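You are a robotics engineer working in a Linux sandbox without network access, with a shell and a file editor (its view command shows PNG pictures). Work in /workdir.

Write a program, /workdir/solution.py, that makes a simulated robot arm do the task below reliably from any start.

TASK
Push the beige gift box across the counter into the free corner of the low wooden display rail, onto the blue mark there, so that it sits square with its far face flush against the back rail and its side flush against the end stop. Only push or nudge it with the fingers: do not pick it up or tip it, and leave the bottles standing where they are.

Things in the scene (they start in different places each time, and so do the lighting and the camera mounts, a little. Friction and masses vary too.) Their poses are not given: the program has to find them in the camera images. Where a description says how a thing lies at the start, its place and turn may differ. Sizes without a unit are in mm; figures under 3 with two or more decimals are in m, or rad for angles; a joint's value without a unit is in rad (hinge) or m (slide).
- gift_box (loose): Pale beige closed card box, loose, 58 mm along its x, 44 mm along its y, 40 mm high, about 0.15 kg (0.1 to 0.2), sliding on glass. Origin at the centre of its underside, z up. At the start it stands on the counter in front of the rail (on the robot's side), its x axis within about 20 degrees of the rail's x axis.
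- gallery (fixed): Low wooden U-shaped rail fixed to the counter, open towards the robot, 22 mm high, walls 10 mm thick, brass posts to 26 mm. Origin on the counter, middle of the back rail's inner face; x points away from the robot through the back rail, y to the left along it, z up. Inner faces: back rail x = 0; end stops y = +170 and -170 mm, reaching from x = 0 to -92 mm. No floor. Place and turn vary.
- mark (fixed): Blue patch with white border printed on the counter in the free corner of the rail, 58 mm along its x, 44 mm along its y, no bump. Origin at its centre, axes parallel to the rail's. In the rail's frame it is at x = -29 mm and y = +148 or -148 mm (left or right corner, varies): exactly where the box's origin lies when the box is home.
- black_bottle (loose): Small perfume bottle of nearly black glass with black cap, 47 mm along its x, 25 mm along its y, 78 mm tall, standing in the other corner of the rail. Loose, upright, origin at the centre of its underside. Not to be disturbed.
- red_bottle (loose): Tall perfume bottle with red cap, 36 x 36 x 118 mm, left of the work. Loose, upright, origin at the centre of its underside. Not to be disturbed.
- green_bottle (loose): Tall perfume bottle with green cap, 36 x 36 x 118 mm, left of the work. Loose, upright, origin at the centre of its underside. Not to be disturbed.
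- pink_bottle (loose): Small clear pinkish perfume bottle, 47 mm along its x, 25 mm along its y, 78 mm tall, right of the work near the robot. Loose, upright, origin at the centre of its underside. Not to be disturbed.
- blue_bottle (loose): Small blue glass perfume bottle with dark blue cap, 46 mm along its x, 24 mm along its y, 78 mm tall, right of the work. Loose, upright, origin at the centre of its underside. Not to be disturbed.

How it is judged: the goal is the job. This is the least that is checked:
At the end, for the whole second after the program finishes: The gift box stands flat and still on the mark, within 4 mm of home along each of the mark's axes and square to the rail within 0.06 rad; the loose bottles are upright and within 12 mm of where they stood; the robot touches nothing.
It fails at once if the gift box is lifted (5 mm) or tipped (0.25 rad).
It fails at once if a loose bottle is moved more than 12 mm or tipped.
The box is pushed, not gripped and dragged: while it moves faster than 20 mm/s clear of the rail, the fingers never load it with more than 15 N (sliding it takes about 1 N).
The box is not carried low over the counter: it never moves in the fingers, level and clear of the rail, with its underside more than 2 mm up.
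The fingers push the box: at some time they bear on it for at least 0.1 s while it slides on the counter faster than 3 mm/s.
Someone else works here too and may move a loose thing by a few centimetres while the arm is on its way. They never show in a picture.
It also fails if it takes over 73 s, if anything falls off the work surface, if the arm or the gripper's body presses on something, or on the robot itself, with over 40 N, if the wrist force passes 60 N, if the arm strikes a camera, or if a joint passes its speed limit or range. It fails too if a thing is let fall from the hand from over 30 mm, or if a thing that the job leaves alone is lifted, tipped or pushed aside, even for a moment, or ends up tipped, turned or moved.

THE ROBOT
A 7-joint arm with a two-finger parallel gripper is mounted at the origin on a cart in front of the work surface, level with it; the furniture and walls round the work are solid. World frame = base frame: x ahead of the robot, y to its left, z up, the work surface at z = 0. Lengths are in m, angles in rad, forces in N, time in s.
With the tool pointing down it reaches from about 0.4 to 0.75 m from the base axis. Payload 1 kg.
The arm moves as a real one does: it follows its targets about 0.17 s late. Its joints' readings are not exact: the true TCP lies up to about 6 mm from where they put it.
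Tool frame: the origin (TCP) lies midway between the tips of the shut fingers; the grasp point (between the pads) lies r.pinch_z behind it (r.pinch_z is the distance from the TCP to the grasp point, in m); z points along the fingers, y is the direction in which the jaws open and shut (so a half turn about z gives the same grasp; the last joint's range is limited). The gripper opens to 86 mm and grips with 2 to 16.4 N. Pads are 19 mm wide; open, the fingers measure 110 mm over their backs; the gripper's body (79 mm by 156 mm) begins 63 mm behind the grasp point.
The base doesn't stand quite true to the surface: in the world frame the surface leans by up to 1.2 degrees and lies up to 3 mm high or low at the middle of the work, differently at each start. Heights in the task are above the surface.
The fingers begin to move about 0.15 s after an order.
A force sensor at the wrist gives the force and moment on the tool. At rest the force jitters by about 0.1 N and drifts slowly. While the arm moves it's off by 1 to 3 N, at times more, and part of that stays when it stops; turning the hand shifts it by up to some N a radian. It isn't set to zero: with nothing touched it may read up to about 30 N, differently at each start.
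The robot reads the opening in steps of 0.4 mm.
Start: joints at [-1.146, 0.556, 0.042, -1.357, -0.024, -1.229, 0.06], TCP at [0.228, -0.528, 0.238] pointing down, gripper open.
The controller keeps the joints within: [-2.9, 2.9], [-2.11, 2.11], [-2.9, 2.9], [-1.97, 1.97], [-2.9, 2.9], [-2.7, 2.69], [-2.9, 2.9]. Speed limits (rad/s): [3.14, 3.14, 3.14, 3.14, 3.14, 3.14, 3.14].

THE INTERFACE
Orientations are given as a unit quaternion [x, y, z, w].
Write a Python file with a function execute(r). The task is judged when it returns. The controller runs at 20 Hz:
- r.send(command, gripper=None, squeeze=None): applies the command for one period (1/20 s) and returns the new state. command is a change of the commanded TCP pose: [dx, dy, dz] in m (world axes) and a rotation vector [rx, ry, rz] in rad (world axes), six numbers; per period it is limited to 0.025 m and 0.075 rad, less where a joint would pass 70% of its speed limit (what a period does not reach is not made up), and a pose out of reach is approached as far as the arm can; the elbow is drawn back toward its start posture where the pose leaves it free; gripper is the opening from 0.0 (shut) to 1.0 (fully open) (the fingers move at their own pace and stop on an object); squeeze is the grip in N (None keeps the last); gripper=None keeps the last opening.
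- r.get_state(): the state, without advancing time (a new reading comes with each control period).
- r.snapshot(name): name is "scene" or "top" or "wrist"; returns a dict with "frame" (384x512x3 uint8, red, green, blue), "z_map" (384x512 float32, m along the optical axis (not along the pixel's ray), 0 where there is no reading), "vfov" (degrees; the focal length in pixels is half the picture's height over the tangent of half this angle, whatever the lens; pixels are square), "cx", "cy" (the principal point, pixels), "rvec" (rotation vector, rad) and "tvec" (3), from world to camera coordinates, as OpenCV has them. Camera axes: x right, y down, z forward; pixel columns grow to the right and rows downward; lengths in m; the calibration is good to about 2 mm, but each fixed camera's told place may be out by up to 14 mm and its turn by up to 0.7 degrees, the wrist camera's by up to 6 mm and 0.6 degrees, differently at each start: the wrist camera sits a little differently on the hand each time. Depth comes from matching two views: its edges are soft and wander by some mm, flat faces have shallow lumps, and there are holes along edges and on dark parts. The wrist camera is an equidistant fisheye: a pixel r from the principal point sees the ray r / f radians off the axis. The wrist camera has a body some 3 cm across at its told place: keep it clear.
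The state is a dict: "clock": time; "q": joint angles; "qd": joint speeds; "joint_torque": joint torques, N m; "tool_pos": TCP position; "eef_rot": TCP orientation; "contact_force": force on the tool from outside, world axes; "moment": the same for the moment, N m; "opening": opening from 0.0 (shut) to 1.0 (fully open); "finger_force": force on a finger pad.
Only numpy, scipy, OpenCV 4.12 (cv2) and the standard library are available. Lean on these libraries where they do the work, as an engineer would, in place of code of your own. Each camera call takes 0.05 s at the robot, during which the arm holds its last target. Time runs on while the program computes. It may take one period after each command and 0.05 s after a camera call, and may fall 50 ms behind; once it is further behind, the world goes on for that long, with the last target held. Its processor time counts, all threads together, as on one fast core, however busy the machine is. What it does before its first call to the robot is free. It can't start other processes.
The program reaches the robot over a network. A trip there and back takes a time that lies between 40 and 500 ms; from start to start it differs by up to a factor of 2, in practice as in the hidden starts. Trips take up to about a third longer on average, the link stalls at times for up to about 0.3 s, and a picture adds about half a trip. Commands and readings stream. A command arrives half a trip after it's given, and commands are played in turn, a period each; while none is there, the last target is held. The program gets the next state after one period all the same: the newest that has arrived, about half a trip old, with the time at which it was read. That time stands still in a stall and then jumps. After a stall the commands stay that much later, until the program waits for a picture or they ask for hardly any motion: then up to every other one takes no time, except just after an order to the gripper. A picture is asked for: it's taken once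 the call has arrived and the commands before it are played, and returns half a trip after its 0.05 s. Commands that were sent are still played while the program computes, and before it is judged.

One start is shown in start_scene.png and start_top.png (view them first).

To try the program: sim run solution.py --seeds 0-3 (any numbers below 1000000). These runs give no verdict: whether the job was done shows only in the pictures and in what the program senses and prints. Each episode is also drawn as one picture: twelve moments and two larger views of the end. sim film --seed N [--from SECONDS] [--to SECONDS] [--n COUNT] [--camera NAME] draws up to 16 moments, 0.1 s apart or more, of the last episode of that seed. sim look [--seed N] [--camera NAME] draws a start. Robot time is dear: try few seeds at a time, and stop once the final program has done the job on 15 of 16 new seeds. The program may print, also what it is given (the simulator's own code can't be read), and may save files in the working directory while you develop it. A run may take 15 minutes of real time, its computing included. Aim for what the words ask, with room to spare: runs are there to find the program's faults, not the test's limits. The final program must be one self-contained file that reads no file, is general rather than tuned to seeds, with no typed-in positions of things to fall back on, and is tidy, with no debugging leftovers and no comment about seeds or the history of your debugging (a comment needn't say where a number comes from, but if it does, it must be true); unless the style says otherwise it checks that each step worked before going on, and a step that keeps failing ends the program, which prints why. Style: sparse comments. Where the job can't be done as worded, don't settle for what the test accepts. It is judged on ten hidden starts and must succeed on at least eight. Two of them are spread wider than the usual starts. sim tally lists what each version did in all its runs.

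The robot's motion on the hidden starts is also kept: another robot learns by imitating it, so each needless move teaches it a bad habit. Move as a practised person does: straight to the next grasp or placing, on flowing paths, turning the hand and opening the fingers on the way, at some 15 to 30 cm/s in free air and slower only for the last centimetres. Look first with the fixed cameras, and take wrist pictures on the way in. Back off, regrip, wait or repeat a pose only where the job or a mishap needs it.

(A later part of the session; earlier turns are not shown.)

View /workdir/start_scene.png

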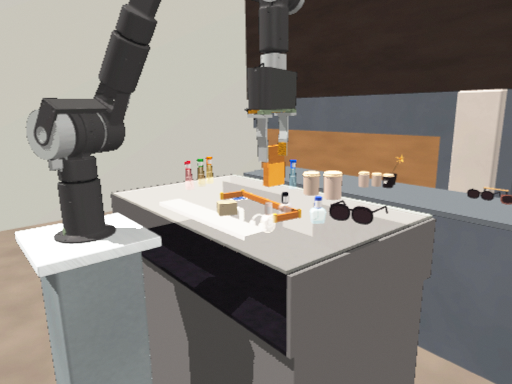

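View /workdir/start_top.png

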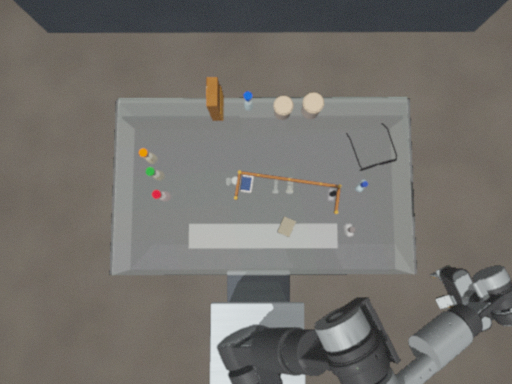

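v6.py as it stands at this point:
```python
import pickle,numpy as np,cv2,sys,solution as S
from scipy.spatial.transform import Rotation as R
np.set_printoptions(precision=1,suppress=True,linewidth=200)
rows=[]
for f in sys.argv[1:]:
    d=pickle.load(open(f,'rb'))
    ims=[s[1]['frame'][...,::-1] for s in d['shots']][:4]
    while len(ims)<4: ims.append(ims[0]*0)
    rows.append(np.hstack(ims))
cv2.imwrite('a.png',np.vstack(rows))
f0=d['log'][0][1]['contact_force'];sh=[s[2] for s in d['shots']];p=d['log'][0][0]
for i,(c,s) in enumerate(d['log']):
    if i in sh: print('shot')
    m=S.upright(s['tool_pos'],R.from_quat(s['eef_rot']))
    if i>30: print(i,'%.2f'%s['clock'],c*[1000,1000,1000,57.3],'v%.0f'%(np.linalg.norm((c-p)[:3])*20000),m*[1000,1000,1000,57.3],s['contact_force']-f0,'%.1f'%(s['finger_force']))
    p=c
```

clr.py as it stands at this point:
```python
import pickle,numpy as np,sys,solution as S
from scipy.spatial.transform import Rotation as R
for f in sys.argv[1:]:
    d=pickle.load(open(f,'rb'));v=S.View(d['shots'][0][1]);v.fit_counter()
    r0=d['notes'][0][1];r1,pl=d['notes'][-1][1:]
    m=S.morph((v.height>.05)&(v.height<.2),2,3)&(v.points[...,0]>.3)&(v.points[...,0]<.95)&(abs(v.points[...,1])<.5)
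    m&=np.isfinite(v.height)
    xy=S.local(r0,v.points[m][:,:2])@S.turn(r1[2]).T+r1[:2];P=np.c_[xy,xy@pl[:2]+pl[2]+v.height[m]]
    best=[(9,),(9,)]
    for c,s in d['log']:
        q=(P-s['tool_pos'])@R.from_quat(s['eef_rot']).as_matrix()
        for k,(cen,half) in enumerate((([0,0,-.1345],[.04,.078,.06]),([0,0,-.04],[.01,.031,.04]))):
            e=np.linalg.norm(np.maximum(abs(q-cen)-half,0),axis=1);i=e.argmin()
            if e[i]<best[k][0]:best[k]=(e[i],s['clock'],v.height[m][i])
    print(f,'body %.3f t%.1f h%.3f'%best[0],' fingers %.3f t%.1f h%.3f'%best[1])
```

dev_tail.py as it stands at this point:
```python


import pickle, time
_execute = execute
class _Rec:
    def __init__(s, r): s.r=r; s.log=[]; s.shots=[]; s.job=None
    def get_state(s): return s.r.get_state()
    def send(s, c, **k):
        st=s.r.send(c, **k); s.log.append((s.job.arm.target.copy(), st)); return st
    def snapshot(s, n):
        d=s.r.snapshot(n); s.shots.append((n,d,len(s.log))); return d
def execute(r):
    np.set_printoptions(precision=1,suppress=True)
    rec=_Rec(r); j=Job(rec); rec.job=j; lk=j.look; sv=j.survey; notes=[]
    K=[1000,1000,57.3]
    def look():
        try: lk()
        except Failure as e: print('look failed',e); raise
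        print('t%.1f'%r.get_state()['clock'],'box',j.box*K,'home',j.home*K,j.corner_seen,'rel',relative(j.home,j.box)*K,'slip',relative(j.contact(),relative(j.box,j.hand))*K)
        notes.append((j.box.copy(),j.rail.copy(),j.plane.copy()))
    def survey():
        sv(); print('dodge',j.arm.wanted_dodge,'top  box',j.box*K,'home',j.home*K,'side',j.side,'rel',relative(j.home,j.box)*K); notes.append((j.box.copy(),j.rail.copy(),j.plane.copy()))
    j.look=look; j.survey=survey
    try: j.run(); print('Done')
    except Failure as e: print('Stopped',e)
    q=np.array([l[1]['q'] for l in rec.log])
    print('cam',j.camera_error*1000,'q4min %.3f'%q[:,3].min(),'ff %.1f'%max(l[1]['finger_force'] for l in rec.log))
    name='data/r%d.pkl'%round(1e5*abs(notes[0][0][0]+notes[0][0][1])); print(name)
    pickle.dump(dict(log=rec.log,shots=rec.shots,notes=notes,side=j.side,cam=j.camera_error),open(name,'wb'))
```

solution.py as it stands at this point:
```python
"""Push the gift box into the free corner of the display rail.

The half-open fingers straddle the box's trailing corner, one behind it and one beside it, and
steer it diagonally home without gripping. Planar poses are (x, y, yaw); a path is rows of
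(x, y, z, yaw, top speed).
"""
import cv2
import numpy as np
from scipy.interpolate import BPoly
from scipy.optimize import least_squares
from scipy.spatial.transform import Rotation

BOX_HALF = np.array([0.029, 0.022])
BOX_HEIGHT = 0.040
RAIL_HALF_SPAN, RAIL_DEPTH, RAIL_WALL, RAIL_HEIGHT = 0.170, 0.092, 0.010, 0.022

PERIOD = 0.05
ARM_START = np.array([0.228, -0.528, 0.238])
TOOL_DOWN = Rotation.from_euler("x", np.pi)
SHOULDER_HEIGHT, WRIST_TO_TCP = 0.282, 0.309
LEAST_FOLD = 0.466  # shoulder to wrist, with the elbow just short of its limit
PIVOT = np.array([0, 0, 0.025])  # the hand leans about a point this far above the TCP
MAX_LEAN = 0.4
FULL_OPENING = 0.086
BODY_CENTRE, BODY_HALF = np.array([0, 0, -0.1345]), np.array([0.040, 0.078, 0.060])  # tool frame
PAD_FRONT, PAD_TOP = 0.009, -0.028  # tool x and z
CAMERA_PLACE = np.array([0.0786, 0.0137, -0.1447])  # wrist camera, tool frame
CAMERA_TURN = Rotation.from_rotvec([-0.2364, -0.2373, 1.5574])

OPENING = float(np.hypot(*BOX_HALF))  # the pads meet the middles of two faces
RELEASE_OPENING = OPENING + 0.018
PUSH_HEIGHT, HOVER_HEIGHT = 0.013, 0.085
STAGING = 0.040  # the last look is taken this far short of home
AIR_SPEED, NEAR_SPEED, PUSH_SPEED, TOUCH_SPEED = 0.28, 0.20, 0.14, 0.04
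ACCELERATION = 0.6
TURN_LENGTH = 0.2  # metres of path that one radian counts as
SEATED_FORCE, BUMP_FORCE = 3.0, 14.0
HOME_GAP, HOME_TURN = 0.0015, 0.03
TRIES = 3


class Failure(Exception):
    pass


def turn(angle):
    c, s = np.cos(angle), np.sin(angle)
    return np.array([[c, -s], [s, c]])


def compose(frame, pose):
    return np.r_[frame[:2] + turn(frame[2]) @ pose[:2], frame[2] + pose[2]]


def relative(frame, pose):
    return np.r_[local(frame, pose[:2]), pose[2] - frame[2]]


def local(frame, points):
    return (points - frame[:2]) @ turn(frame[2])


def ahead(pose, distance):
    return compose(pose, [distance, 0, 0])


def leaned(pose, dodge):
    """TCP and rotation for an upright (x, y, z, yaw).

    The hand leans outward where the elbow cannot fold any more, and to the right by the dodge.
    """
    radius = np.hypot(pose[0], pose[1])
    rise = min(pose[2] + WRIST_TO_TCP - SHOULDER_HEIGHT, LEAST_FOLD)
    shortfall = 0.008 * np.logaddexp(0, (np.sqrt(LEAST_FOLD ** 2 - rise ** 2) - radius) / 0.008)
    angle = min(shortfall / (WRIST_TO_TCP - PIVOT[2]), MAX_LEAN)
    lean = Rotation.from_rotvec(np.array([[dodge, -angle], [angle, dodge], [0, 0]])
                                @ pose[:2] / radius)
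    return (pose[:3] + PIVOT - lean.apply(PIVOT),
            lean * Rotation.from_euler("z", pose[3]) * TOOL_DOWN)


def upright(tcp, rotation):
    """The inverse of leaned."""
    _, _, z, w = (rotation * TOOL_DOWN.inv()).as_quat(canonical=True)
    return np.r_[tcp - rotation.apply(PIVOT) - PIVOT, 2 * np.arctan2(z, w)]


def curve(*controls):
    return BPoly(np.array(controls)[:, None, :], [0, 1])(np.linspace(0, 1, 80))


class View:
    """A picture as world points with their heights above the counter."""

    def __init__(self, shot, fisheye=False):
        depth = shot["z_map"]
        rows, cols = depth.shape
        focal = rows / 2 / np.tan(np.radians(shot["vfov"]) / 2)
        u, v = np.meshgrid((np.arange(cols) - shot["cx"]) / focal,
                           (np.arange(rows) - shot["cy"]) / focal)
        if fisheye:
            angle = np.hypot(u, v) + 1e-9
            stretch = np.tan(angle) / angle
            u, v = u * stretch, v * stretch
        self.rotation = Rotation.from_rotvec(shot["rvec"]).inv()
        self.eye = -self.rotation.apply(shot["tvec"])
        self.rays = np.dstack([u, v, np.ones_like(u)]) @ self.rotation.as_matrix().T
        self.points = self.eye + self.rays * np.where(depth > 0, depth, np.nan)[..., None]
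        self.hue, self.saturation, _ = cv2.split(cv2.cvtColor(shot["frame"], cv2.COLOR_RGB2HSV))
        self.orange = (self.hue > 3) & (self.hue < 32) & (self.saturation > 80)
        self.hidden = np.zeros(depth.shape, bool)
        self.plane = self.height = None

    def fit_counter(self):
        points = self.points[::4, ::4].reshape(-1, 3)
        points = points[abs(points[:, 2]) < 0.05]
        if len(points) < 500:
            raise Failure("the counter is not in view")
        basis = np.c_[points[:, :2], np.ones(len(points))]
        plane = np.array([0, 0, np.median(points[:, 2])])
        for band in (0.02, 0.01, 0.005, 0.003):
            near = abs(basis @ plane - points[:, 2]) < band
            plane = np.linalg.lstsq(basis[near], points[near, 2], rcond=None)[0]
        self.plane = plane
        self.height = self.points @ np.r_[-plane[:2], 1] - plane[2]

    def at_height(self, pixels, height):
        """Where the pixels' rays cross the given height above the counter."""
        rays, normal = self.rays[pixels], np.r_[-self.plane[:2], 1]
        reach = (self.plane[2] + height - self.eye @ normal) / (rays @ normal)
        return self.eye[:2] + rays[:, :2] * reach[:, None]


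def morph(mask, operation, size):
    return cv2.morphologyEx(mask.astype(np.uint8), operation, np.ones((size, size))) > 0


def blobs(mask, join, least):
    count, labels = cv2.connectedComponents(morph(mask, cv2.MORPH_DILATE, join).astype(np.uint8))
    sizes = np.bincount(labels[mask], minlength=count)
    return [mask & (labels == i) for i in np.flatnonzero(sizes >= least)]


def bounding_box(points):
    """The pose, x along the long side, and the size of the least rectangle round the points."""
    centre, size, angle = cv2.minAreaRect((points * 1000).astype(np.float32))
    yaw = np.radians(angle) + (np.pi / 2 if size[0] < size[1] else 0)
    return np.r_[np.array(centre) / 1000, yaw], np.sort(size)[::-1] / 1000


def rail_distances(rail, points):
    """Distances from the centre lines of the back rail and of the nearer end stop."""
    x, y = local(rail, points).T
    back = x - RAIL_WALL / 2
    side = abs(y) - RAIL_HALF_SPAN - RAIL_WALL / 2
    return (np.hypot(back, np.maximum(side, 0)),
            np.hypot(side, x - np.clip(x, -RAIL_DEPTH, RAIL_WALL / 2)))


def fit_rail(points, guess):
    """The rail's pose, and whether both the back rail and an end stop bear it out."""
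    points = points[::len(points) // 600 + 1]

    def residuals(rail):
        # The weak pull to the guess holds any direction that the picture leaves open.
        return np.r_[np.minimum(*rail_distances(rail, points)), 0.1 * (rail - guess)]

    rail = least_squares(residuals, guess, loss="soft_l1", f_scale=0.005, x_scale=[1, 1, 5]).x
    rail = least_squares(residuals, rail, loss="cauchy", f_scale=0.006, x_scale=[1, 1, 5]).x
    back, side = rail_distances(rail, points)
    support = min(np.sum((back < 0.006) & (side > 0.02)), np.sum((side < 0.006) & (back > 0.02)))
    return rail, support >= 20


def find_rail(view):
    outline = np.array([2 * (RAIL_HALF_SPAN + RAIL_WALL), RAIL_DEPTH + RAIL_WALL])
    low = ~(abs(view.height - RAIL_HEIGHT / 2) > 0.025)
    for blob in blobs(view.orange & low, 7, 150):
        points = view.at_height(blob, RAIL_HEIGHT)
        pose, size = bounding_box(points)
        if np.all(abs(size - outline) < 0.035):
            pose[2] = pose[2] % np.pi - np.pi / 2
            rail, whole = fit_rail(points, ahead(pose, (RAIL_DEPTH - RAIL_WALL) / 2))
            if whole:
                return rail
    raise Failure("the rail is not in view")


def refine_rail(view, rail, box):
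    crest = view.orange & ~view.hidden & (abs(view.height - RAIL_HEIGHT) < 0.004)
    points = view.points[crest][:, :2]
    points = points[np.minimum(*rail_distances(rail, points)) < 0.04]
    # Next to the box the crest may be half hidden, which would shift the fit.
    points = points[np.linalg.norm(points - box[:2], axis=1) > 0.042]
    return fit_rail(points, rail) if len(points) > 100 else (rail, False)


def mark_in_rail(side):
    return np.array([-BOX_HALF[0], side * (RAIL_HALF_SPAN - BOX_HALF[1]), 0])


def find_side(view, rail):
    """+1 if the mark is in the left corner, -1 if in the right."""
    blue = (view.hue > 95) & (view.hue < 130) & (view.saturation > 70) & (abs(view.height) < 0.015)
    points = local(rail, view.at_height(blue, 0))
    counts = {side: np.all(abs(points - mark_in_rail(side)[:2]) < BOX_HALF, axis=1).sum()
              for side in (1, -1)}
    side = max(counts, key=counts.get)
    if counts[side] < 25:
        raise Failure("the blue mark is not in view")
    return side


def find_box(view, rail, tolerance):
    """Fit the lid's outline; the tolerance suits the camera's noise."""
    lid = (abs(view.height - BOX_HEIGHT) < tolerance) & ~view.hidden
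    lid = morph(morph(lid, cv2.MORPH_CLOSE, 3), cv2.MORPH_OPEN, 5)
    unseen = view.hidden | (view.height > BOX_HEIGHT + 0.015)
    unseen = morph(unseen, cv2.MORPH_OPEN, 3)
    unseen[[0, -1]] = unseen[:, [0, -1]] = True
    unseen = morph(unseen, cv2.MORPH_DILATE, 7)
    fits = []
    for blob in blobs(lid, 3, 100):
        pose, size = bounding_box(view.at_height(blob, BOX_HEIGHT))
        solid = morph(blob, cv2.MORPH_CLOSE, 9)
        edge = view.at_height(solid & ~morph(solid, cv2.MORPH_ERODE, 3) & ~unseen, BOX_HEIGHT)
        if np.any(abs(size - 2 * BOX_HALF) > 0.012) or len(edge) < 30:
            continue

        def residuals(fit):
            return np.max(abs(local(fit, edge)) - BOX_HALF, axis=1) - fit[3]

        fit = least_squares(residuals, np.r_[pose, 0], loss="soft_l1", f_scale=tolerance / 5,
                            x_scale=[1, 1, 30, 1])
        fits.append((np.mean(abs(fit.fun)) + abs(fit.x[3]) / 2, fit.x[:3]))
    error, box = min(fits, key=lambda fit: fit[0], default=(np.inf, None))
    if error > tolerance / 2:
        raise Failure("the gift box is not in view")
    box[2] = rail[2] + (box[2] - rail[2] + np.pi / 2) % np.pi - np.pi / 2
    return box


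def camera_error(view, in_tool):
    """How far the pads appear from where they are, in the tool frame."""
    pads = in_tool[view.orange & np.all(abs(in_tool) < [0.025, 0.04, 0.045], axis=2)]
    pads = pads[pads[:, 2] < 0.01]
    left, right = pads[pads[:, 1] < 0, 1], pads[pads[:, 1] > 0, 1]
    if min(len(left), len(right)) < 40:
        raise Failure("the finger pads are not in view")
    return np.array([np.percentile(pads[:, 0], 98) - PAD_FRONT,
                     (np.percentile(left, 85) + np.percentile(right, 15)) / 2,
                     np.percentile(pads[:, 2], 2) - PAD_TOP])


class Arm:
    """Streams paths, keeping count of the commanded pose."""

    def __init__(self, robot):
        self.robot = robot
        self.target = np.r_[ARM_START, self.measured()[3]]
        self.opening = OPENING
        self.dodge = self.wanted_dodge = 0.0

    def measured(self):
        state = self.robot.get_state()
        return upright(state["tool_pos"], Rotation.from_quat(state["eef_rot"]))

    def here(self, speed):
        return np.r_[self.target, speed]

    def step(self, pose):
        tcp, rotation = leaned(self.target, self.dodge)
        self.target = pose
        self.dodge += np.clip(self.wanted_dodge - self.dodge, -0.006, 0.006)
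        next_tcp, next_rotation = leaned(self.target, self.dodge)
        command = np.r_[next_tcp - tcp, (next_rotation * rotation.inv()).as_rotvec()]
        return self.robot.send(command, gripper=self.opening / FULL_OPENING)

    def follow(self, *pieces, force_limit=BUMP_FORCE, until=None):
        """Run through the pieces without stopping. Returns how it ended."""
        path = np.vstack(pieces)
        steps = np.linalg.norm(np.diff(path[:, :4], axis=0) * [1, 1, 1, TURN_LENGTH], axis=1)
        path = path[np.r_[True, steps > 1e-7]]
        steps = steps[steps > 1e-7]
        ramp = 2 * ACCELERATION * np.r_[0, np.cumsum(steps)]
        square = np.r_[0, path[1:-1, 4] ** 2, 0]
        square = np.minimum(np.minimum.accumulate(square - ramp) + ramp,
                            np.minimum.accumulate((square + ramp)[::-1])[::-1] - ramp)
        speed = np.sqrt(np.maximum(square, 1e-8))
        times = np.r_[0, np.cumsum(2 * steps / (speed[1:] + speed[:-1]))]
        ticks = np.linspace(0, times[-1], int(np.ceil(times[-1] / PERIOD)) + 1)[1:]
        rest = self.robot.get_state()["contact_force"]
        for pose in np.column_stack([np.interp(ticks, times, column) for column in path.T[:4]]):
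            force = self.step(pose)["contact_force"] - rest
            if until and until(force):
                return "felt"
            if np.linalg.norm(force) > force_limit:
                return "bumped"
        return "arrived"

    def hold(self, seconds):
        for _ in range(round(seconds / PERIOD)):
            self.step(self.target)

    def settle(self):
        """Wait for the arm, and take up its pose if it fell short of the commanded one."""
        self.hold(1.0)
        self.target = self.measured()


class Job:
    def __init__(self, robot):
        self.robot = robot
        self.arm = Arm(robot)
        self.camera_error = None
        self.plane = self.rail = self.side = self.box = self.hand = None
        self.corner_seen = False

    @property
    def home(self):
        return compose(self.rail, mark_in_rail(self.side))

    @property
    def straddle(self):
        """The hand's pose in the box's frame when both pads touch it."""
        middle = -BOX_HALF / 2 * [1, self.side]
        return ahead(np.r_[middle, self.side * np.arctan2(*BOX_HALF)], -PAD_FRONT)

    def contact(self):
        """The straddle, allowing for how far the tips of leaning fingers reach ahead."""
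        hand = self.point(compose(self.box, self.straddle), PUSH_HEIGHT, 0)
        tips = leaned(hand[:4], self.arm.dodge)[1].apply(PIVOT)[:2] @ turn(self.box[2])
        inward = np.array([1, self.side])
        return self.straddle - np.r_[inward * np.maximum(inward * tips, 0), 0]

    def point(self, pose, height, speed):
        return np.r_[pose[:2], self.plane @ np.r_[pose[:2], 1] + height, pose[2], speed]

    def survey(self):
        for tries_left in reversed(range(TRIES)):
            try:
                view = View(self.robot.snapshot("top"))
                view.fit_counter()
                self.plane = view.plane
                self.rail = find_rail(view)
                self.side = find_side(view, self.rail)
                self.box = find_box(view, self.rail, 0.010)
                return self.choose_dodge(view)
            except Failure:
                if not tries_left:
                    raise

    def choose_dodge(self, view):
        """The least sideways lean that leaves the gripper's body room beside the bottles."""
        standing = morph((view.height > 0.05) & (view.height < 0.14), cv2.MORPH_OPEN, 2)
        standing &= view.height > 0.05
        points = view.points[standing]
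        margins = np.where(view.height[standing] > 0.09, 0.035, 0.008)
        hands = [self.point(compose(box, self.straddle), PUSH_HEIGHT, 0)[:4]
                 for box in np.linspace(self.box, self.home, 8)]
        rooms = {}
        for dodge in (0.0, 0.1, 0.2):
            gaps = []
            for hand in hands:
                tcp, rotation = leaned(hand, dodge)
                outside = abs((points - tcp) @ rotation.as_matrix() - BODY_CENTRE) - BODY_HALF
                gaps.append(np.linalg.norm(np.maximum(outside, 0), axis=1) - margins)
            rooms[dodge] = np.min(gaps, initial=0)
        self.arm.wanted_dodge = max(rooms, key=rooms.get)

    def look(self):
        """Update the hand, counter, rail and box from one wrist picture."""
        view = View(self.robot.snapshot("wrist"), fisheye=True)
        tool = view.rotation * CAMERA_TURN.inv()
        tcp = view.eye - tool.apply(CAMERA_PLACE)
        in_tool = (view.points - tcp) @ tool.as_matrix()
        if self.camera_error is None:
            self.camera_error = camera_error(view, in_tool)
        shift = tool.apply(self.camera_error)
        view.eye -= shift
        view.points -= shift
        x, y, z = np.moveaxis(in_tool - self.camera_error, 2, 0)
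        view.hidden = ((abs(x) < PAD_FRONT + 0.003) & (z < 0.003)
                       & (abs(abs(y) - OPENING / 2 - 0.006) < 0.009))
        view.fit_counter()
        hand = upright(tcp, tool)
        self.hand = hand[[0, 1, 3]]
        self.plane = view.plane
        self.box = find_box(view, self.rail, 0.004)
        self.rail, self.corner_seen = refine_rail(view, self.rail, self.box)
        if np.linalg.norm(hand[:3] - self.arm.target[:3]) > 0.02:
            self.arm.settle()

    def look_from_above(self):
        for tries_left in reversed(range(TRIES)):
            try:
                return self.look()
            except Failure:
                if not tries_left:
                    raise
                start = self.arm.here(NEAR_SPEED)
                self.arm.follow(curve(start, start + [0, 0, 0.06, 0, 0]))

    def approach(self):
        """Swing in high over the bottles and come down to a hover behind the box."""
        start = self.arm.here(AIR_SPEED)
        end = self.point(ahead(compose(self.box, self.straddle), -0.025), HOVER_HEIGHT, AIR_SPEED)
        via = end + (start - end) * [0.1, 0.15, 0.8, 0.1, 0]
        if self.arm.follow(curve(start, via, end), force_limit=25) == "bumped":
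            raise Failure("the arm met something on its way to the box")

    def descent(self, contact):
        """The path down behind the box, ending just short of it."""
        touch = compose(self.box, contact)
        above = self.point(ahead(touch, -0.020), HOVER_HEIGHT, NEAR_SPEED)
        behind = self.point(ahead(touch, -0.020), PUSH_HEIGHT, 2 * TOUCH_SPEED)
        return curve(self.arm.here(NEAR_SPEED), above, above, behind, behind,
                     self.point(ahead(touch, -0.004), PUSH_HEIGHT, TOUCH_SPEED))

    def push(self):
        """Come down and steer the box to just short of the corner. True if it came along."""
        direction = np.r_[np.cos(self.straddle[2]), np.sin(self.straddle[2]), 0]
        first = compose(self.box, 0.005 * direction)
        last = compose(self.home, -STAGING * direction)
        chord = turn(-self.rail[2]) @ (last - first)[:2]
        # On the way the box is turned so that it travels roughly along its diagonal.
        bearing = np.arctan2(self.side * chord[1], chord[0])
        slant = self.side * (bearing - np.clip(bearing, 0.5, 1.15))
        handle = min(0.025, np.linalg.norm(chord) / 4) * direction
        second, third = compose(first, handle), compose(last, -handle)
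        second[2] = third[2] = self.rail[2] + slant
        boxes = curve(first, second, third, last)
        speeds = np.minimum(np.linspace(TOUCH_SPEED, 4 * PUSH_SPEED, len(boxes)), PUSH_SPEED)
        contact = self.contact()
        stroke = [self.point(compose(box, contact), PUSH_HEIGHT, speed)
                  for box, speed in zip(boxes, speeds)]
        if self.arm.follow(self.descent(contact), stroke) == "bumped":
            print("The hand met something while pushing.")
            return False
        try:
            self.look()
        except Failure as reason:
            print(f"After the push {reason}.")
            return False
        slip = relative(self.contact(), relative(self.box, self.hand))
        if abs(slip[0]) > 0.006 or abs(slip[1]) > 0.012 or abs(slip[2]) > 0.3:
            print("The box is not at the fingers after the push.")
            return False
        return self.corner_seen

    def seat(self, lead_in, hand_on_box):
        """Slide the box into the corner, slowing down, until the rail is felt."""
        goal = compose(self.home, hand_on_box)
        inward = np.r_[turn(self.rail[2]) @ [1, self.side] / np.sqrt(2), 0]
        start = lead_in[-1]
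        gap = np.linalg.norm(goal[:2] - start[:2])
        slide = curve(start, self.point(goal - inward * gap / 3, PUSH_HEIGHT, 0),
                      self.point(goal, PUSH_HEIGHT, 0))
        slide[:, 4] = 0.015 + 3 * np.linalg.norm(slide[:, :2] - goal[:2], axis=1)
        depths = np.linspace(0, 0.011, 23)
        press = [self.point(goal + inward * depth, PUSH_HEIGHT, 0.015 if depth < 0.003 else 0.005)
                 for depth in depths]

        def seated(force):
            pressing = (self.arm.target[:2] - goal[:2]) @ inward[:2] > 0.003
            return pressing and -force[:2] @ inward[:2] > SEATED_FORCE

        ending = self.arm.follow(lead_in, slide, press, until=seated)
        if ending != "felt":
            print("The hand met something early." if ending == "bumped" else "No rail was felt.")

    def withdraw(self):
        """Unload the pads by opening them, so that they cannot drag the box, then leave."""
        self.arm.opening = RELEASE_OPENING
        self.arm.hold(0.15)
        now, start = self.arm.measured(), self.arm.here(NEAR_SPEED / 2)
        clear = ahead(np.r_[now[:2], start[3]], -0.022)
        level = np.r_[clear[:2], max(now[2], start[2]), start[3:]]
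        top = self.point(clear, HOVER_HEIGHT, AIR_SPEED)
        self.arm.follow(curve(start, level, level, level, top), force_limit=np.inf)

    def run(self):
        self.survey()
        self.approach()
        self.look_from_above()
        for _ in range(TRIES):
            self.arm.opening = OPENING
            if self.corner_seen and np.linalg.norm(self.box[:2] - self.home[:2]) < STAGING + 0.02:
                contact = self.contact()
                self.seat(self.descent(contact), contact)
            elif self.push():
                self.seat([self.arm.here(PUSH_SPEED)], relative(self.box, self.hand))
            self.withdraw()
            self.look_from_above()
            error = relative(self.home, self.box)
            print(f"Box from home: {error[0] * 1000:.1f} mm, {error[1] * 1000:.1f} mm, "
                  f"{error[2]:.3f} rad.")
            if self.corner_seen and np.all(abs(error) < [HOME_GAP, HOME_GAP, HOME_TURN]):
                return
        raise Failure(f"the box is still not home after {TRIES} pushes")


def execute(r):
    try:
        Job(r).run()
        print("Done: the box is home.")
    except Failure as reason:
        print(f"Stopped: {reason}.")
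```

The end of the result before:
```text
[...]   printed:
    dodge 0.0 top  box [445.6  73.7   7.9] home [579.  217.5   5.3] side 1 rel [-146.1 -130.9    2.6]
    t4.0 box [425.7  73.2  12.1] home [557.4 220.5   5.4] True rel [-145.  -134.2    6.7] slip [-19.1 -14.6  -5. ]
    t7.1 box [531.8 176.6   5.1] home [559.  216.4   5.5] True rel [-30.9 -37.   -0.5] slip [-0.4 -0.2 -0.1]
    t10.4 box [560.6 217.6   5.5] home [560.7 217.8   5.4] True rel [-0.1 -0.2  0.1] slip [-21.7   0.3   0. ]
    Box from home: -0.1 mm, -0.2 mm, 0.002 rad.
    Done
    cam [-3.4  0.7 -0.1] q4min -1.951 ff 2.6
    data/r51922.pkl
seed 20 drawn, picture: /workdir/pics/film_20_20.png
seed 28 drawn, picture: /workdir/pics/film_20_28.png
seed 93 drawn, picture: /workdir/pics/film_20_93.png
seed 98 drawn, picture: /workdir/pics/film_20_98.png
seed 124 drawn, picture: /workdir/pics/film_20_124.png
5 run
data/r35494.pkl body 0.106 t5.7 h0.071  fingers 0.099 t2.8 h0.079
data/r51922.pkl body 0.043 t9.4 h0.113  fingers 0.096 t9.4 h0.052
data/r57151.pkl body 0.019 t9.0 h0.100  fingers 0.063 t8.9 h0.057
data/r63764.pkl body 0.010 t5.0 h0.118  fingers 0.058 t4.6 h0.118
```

```bash
cd /workdir; cat > dg.py <<'E'
import pickle,numpy as np,sys,solution as S
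from scipy.spatial.transform import Rotation as R
np.set_printoptions(precision=3,suppress=True,linewidth=200)
for f in sys.argv[1:]:
    d=pickle.load(open(f,'rb'));v=S.View(d['shots'][0][1]);v.fit_counter()
    box,rail,pl=d['notes'][0];print(f,box,rail,d['side'])
    j=S.Job.__new__(S.Job);j.rail=rail;j.side=d['side'];j.plane=pl
    m=S.morph((v.height>.05)&(v.height<.14),2,2)&(v.height>.05);P=v.points[m];H=v.height[m]
    red=m&(v.saturation>130)&((v.hue>165)|(v.hue<5));c=np.median(v.points[red],0);print('red',c)
    for dg in(0,.1,.2,.3,.4):
        o=[]
        for b in np.linspace(box,j.home,8):
            t,r=S.leaned(j.point(S.compose(b,j.straddle),.013,0)[:4],dg);q=(P-t)@r.as_matrix()
            e=np.linalg.norm(np.maximum(abs(q-S.BODY_CENTRE)-S.BODY_HALF,0),axis=1);i=e.argmin();o.append((e[i],H[i],*q[i]))
        print(dg,np.array(min(o)))
    for cc,s in d['log']:
        if 4.7<s['clock']<5.2: print(round(s['clock'],2),s['tool_pos'],np.linalg.norm(s['tool_pos']-[*c[:2],0]).round(3),np.linalg.norm(s['tool_pos']-[*d['notes'][1][0][:2],0]).round(3))
E
python3 dg.py data/r63764.pkl data/r57151.pkl; sim film --seed 98 --from 4.6 --to 5.4 --n 4 --camera top
```

```text
data/r63764.pkl [ 0.428  0.209 -0.463] [ 0.603  0.141 -0.176] -1
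red [0.496 0.322 0.123]
0 [ 0.023  0.118 -0.061 -0.085 -0.107]
0.1 [ 0.028  0.082 -0.064 -0.09  -0.068]
0.2 [ 0.032  0.082 -0.068 -0.088 -0.064]
0.3 [ 0.036  0.082 -0.072 -0.087 -0.06 ]
0.4 [ 0.04   0.082 -0.075 -0.086 -0.056]
4.75 [0.418 0.251 0.078] 0.131 0.098
4.8 [0.418 0.249 0.071] 0.129 0.092
4.83 [0.418 0.247 0.067] 0.127 0.087
4.88 [0.418 0.245 0.059] 0.124 0.081
4.95 [0.418 0.244 0.05 ] 0.121 0.073
4.99 [0.418 0.244 0.045] 0.119 0.069
5.04 [0.418 0.243 0.039] 0.118 0.065
5.09 [0.418 0.242 0.034] 0.117 0.061
5.15 [0.419 0.24  0.029] 0.116 0.057
data/r57151.pkl [0.423 0.149 0.076] [ 0.594  0.141 -0.075] 1
red [0.444 0.362 0.112]
0 [ 0.017  0.112  0.057 -0.078 -0.1  ]
0.1 [ 0.02   0.104  0.059 -0.083 -0.082]
0.2 [ 0.023  0.1    0.062 -0.083 -0.069]
0.3 [ 0.027  0.114  0.065 -0.088 -0.072]
0.4 [ 0.033  0.114  0.067 -0.092 -0.061]
4.72 [0.394 0.115 0.045] 0.256 0.067
4.78 [0.395 0.115 0.038] 0.254 0.062
4.81 [0.395 0.116 0.034] 0.253 0.06
4.86 [0.395 0.116 0.029] 0.252 0.057
4.9 [0.396 0.117 0.026] 0.251 0.054
4.97 [0.397 0.118 0.021] 0.249 0.05
5.02 [0.398 0.12  0.018] 0.247 0.047
5.07 [0.399 0.122 0.016] 0.245 0.044
5.12 [0.401 0.124 0.015] 0.242 0.041
5.17 [0.403 0.126 0.015] 0.24 0.039
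picture: /workdir/pics/part_0_98.png
```

View /workdir/pics/part_0_98.png

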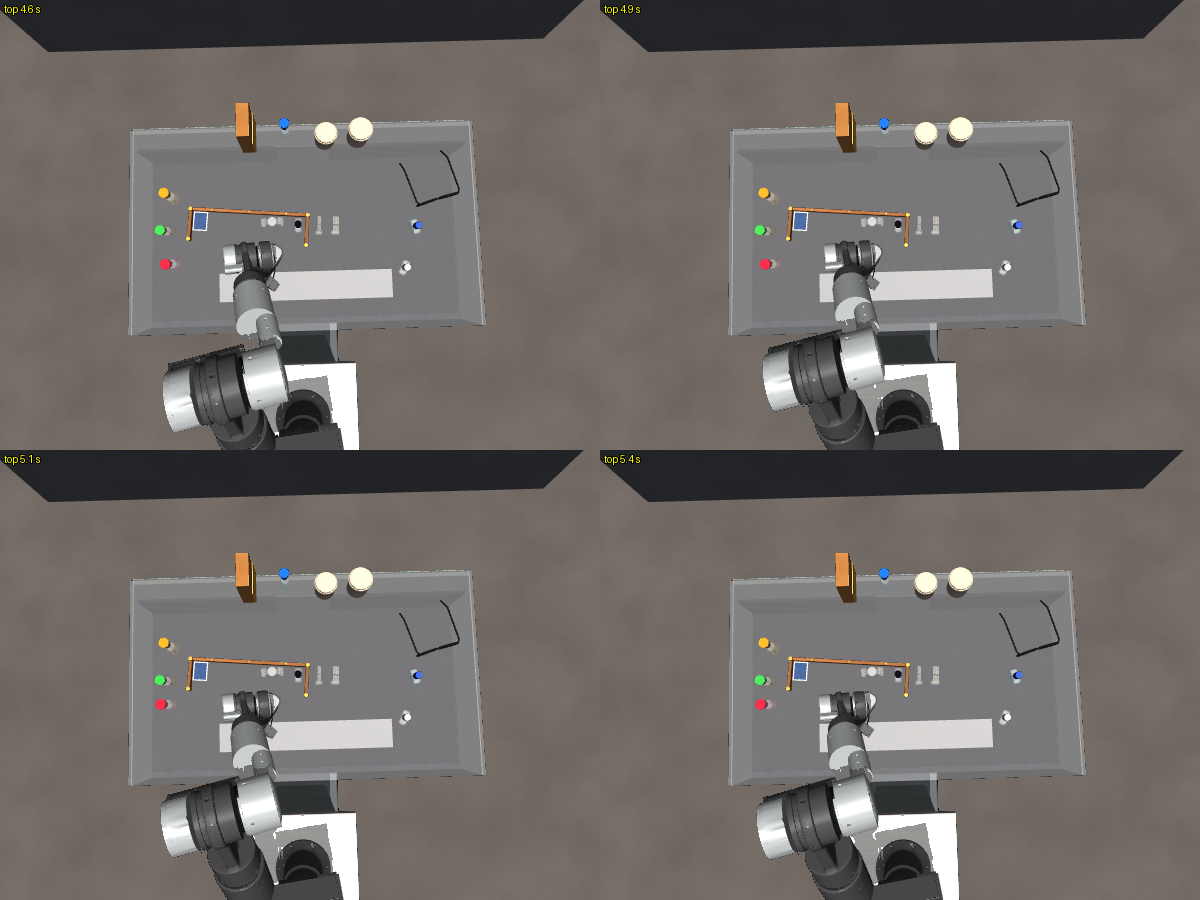

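```bash
cd /workdir; python3 - <<'E'
s=open('solution.py').read()
def rep(a,b):
    global s
    assert s.count(a)==1,a
    s=s.replace(a,b)
s=s.replace("self.camera_error","self.mount_error")
rep("MAX_LEAN = 0.4\n","MAX_LEAN = 0.5\nLEAN_LIFT = np.array([0, 0, 0.015])  # per radian, keeps the lower fingertip off the counter\n")
rep('''    lean = Rotation.from_rotvec(np.array([[dodge, -angle], [angle, dodge], [0, 0]])
                                @ pose[:2] / radius)
    return (pose[:3] + PIVOT - lean.apply(PIVOT),
''','''    outward = np.r_[pose[:2], 0] / radius
    lean = Rotation.from_rotvec(angle * np.cross([0, 0, 1], outward) + dodge * outward)
    return (pose[:3] + PIVOT - lean.apply(PIVOT) + LEAN_LIFT * lean.magnitude(),
''')
rep('''    _, _, z, w = (rotation * TOOL_DOWN.inv()).as_quat(canonical=True)
    return np.r_[tcp - rotation.apply(PIVOT) - PIVOT, 2 * np.arctan2(z, w)]
''','''    x, y, z, w = (rotation * TOOL_DOWN.inv()).as_quat(canonical=True)
    lift = LEAN_LIFT * 2 * np.arcsin(np.hypot(x, y))
    return np.r_[tcp - rotation.apply(PIVOT) - PIVOT - lift, 2 * np.arctan2(z, w)]
''')
rep("STAGING = 0.040  # the last look is taken this far short of home","STANDOFF = 0.020  # the fingers come down this far behind the box\nSTAGING = 0.040  # the box is measured again this far short of home")
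rep("ahead(touch, -0.020), HOVER","ahead(touch, -STANDOFF), HOVER")
rep("ahead(touch, -0.020), PUSH","ahead(touch, -STANDOFF), PUSH")
rep('''        end = self.point(ahead(compose(self.box, self.straddle), -0.025), HOVER_HEIGHT, AIR_SPEED)
''','''        behind = ahead(compose(self.box, self.straddle), -STANDOFF)
        end = self.point(behind, HOVER_HEIGHT, AIR_SPEED)
''')
rep('''        standing = morph((view.height > 0.05) & (view.height < 0.14), cv2.MORPH_OPEN, 2)
        standing &= view.height > 0.05
''','''        standing = (view.height > 0.05) & (view.height < 0.14)
        standing &= morph(standing, cv2.MORPH_OPEN, 3)
''')
rep('''        hands = [self.point(compose(box, self.straddle), PUSH_HEIGHT, 0)[:4]
                 for box in np.linspace(self.box, self.home, 8)]
''','''        hands = np.linspace(ahead(compose(self.box, self.straddle), -STANDOFF),
                            compose(self.home, self.straddle), 8)
''')
rep("tcp, rotation = leaned(hand, dodge)","tcp, rotation = leaned(self.point(hand, PUSH_HEIGHT, 0), dodge)")
rep("leaned(hand[:4], self.arm.dodge)","leaned(hand, self.arm.dodge)")
rep('''            print("The box is not at the fingers after the push.")
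            return False
        return self.corner_seen
''','''            print("After the push the box is not at the fingers.")
            return False
        if not self.corner_seen:
            print("After the push the rail's corner is not in view.")
        return self.corner_seen
''')
rep("if abs(slip[0]) > 0.006 or abs(slip[1]) > 0.012 or abs(slip[2]) > 0.3:","if np.any(abs(slip) > [0.008, 0.012, 0.3]):")
open('solution.py','w').write(s)
E
sed -i 's/j.camera_error/j.mount_error/g; s/round(1e5\*abs(notes\[0\]\[0\]\[0\]+notes\[0\]\[0\]\[1\]))/round(1e7*abs(notes[0][0][0]+notes[0][0][1]))/' dev_tail.py
rm data/r*.pkl
mk(){ cat solution.py dev_tail.py > $1; cat >> $1 <<E

_sv=Job.survey
def _survey(self):
    _sv(self); h=compose(self.box,self.straddle); self.box=self.box+np.r_[turn(h[2])@[$2,$3],$4]
Job.survey=_survey
_ps=Job.push; _n=[0]
def _push(self):
    if not _n[0]:
        h=compose(self.box,self.straddle); self.box=self.box+np.r_[turn(h[2])@[$5,$6],0]
    _n[0]+=1
    return _ps(self)
Job.push=_push
E
}
mk t1.py 0.05 0.01 0.3 0 0; mk t2.py -0.06 0.0 -0.3 0 0; mk t3.py 0 0.045 0 -0.02 0.035
sim run t1.py --seeds 114; sim run t2.py --seeds 40;  sim run t3.py --seeds 41
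```

```text
seed 114: ran (11.75 s)
  peaks (forces smoothed over 0.04 s; joint_speed as a share of its limit): {'wrist_N': 7.3, 'joint_speed': 0.28}
  printed:
    dodge 0.0 top  box [ 375.3 -143.3   32.8] home [502.7 -21.2   4.6] side 1 rel [-136.8 -111.5   28.2]
    t3.5 box [ 381.9 -186.9   17.3] home [519.6 -11.5   4.4] True rel [-150.7 -164.4   12.9] slip [18.1  7.8 14.3]
    t7.0 box [493.6 -53.4   6.4] home [521.1 -14.8   4.6] True rel [-30.5 -36.3   1.8] slip [-0.4  0.3 -1.9]
    t10.4 box [522.2 -13.4   4.2] home [522.5 -13.5   4.2] True rel [-0.3  0.1  0.1] slip [-22.6   1.7  -1.6]
    Box from home: -0.3 mm, 0.1 mm, 0.001 rad.
    Done
    cam [-1.8  0.3  2. ] q4min -1.953 ff 2.7
    data/r2319717.pkl
seed 114 drawn, picture: /workdir/pics/film_21_114.png
1 run
seed 40: ran (6.73 s)
  peaks (forces smoothed over 0.04 s; joint_speed as a share of its limit): {'wrist_N': 0.96, 'joint_speed': 0.25}
  printed:
    dodge 0.0 top  box [370.6  20.8 -37.8] home [607.6 205.4 -10.4] side 1 rel [-199.8 -224.3  -27.4]
    look failed the gift box is not in view
    look failed the gift box is not in view
    look failed the gift box is not in view
    Stopped the gift box is not in view
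    cam [-1.2 -3.8  3.7] q4min -1.953 ff 0.0
    data/r3913953.pkl
seed 40 drawn, picture: /workdir/pics/film_22_40.png
1 run
seed 41: ran (23.47 s, 0.06 s of it while the program computed)
  peaks (forces smoothed over 0.04 s; joint_speed as a share of its limit): {'wrist_N': 20.1, 'joint_speed': 0.26}
  printed:
    dodge 0.0 top  box [423.3 -28.5  23.1] home [585.8 116.3   7.4] side 1 rel [-179.7 -122.8   15.8]
    t4.1 box [479.3 -51.4  24.2] home [597.7 105.9   5.7] False rel [-133.3 -144.9   18.6] slip [-15.   61.2  -2.3]
    t7.7 box [563.5  68.6  88.6] home [599.7 104.1   7.1] True rel [-40.3 -30.7  81.6] slip [ 18.4  23.9 -83.3]
    After the push the box is not at the fingers.
    t9.3 box [570.1  77.   89.6] home [600.  103.7   7.1] True rel [-33.  -22.8  82.5] slip [ 18.   46.2 -83.8]
    Box from home: -33.0 mm, -22.8 mm, 1.440 rad.
    The hand met something early.
    t16.3 box [565.2  87.5  73.7] home [601.1 104.9   6.6] True rel [-37.6 -13.2  67. ] slip [-26.3  17.6 -46. ]
    Box from home: -37.6 mm, -13.2 mm, 1.170 rad.
    The hand met something early.
    t22.0 box [563.1  86.6  69.4] home [600.8 105.    6.9] True rel [-39.6 -13.7  62.5] slip [-27.4  13.8 -40. ]
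    Box from home: -39.6 mm, -13.7 mm, 1.091 rad.
    Stopped the box is still not home after 3 pushes
    cam [ 3.5  0.2 -5.2] q4min -1.953 ff 9.9
    data/r3947840.pkl
seed 41 drawn, picture: /workdir/pics/film_23_41.png
1 run
```

```bash
cd /workdir; python3 v6.py data/r2319717.pkl data/r3913953.pkl data/r3947840.pkl >/dev/null
```

View /workdir/a.png

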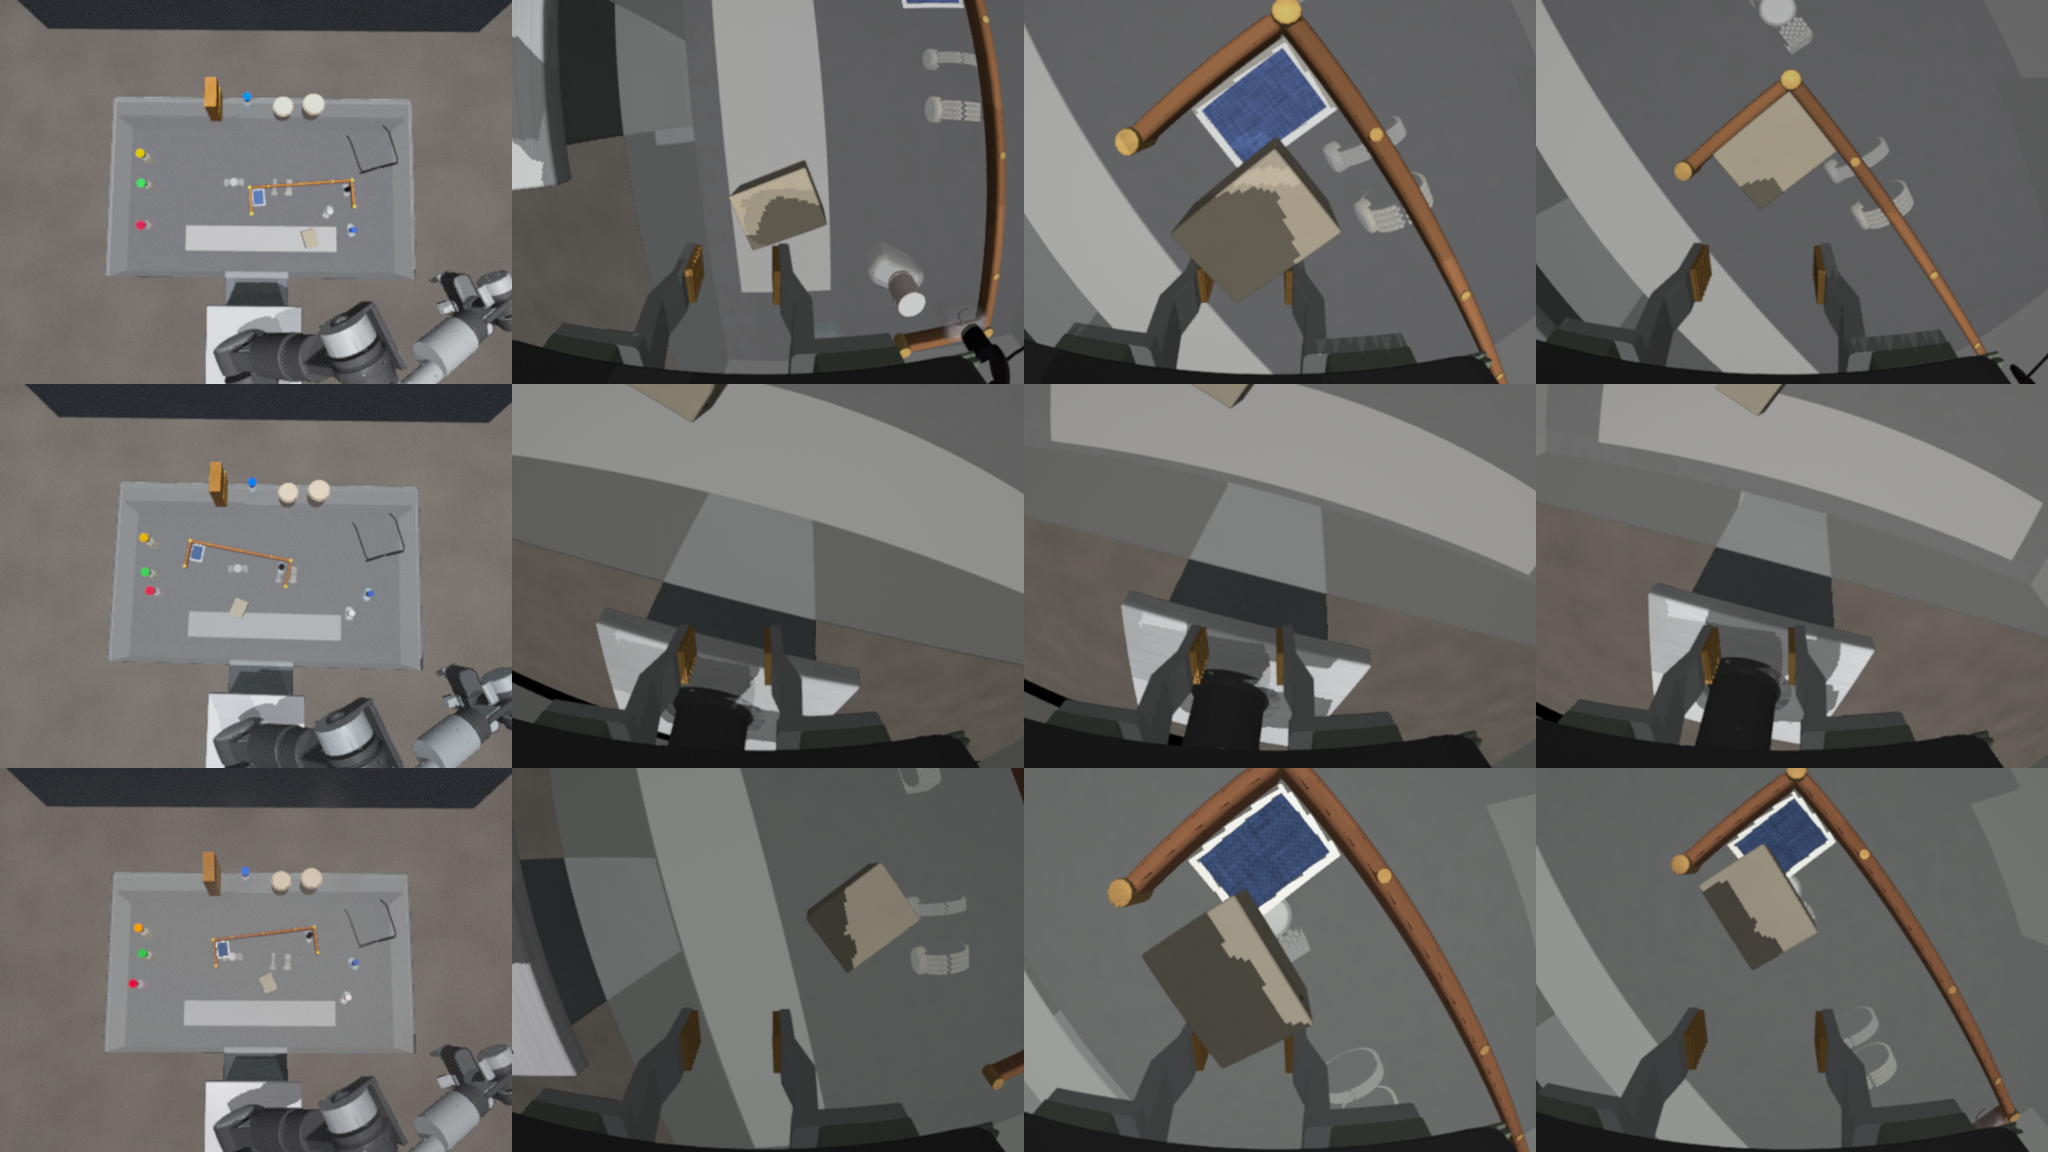

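```bash
cd /workdir; python3 clr.py data/r*.pkl; cat > st2.txt <<'E'
src=open('stat.py.txt').read().split('rows=[]')[0];exec(src)
ims=[]
for i in range(1,125):
    sh['frame']=cv2.imread(f'pics/look_{i}.png')[...,::-1].copy();v=S.View(sh);v.plane=np.zeros(3);v.height=np.zeros((384,512))+.005
    roi=np.zeros((384,512),bool);roi[130:270,110:420]=1;v.orange&=roi
    rail=S.find_rail(v)
    im=sh['frame'][140:270,220:400,::-1].copy();cv2.putText(im,str(i+9),(2,12),0,.4,(0,0,255));ims.append((rail[1],cv2.resize(im,None,fx=1.7,fy=1.7)))
ims=[m for _,m in sorted(ims,key=lambda t:t[0])][:30]
cv2.imwrite('a.png',np.vstack([np.hstack(ims[i:i+6]) for i in range(0,30,6)]))
E
python3 - < st2.txt
```

View /workdir/a.png

```text
data/r2319717.pkl body 0.015 t6.1 h0.076  fingers 0.063 t5.8 h0.070
data/r3913953.pkl body 0.168 t3.6 h0.081  fingers 0.181 t1.8 h0.080
data/r3947840.pkl body 0.113 t11.8 h0.105  fingers 0.130 t2.7 h0.080
```

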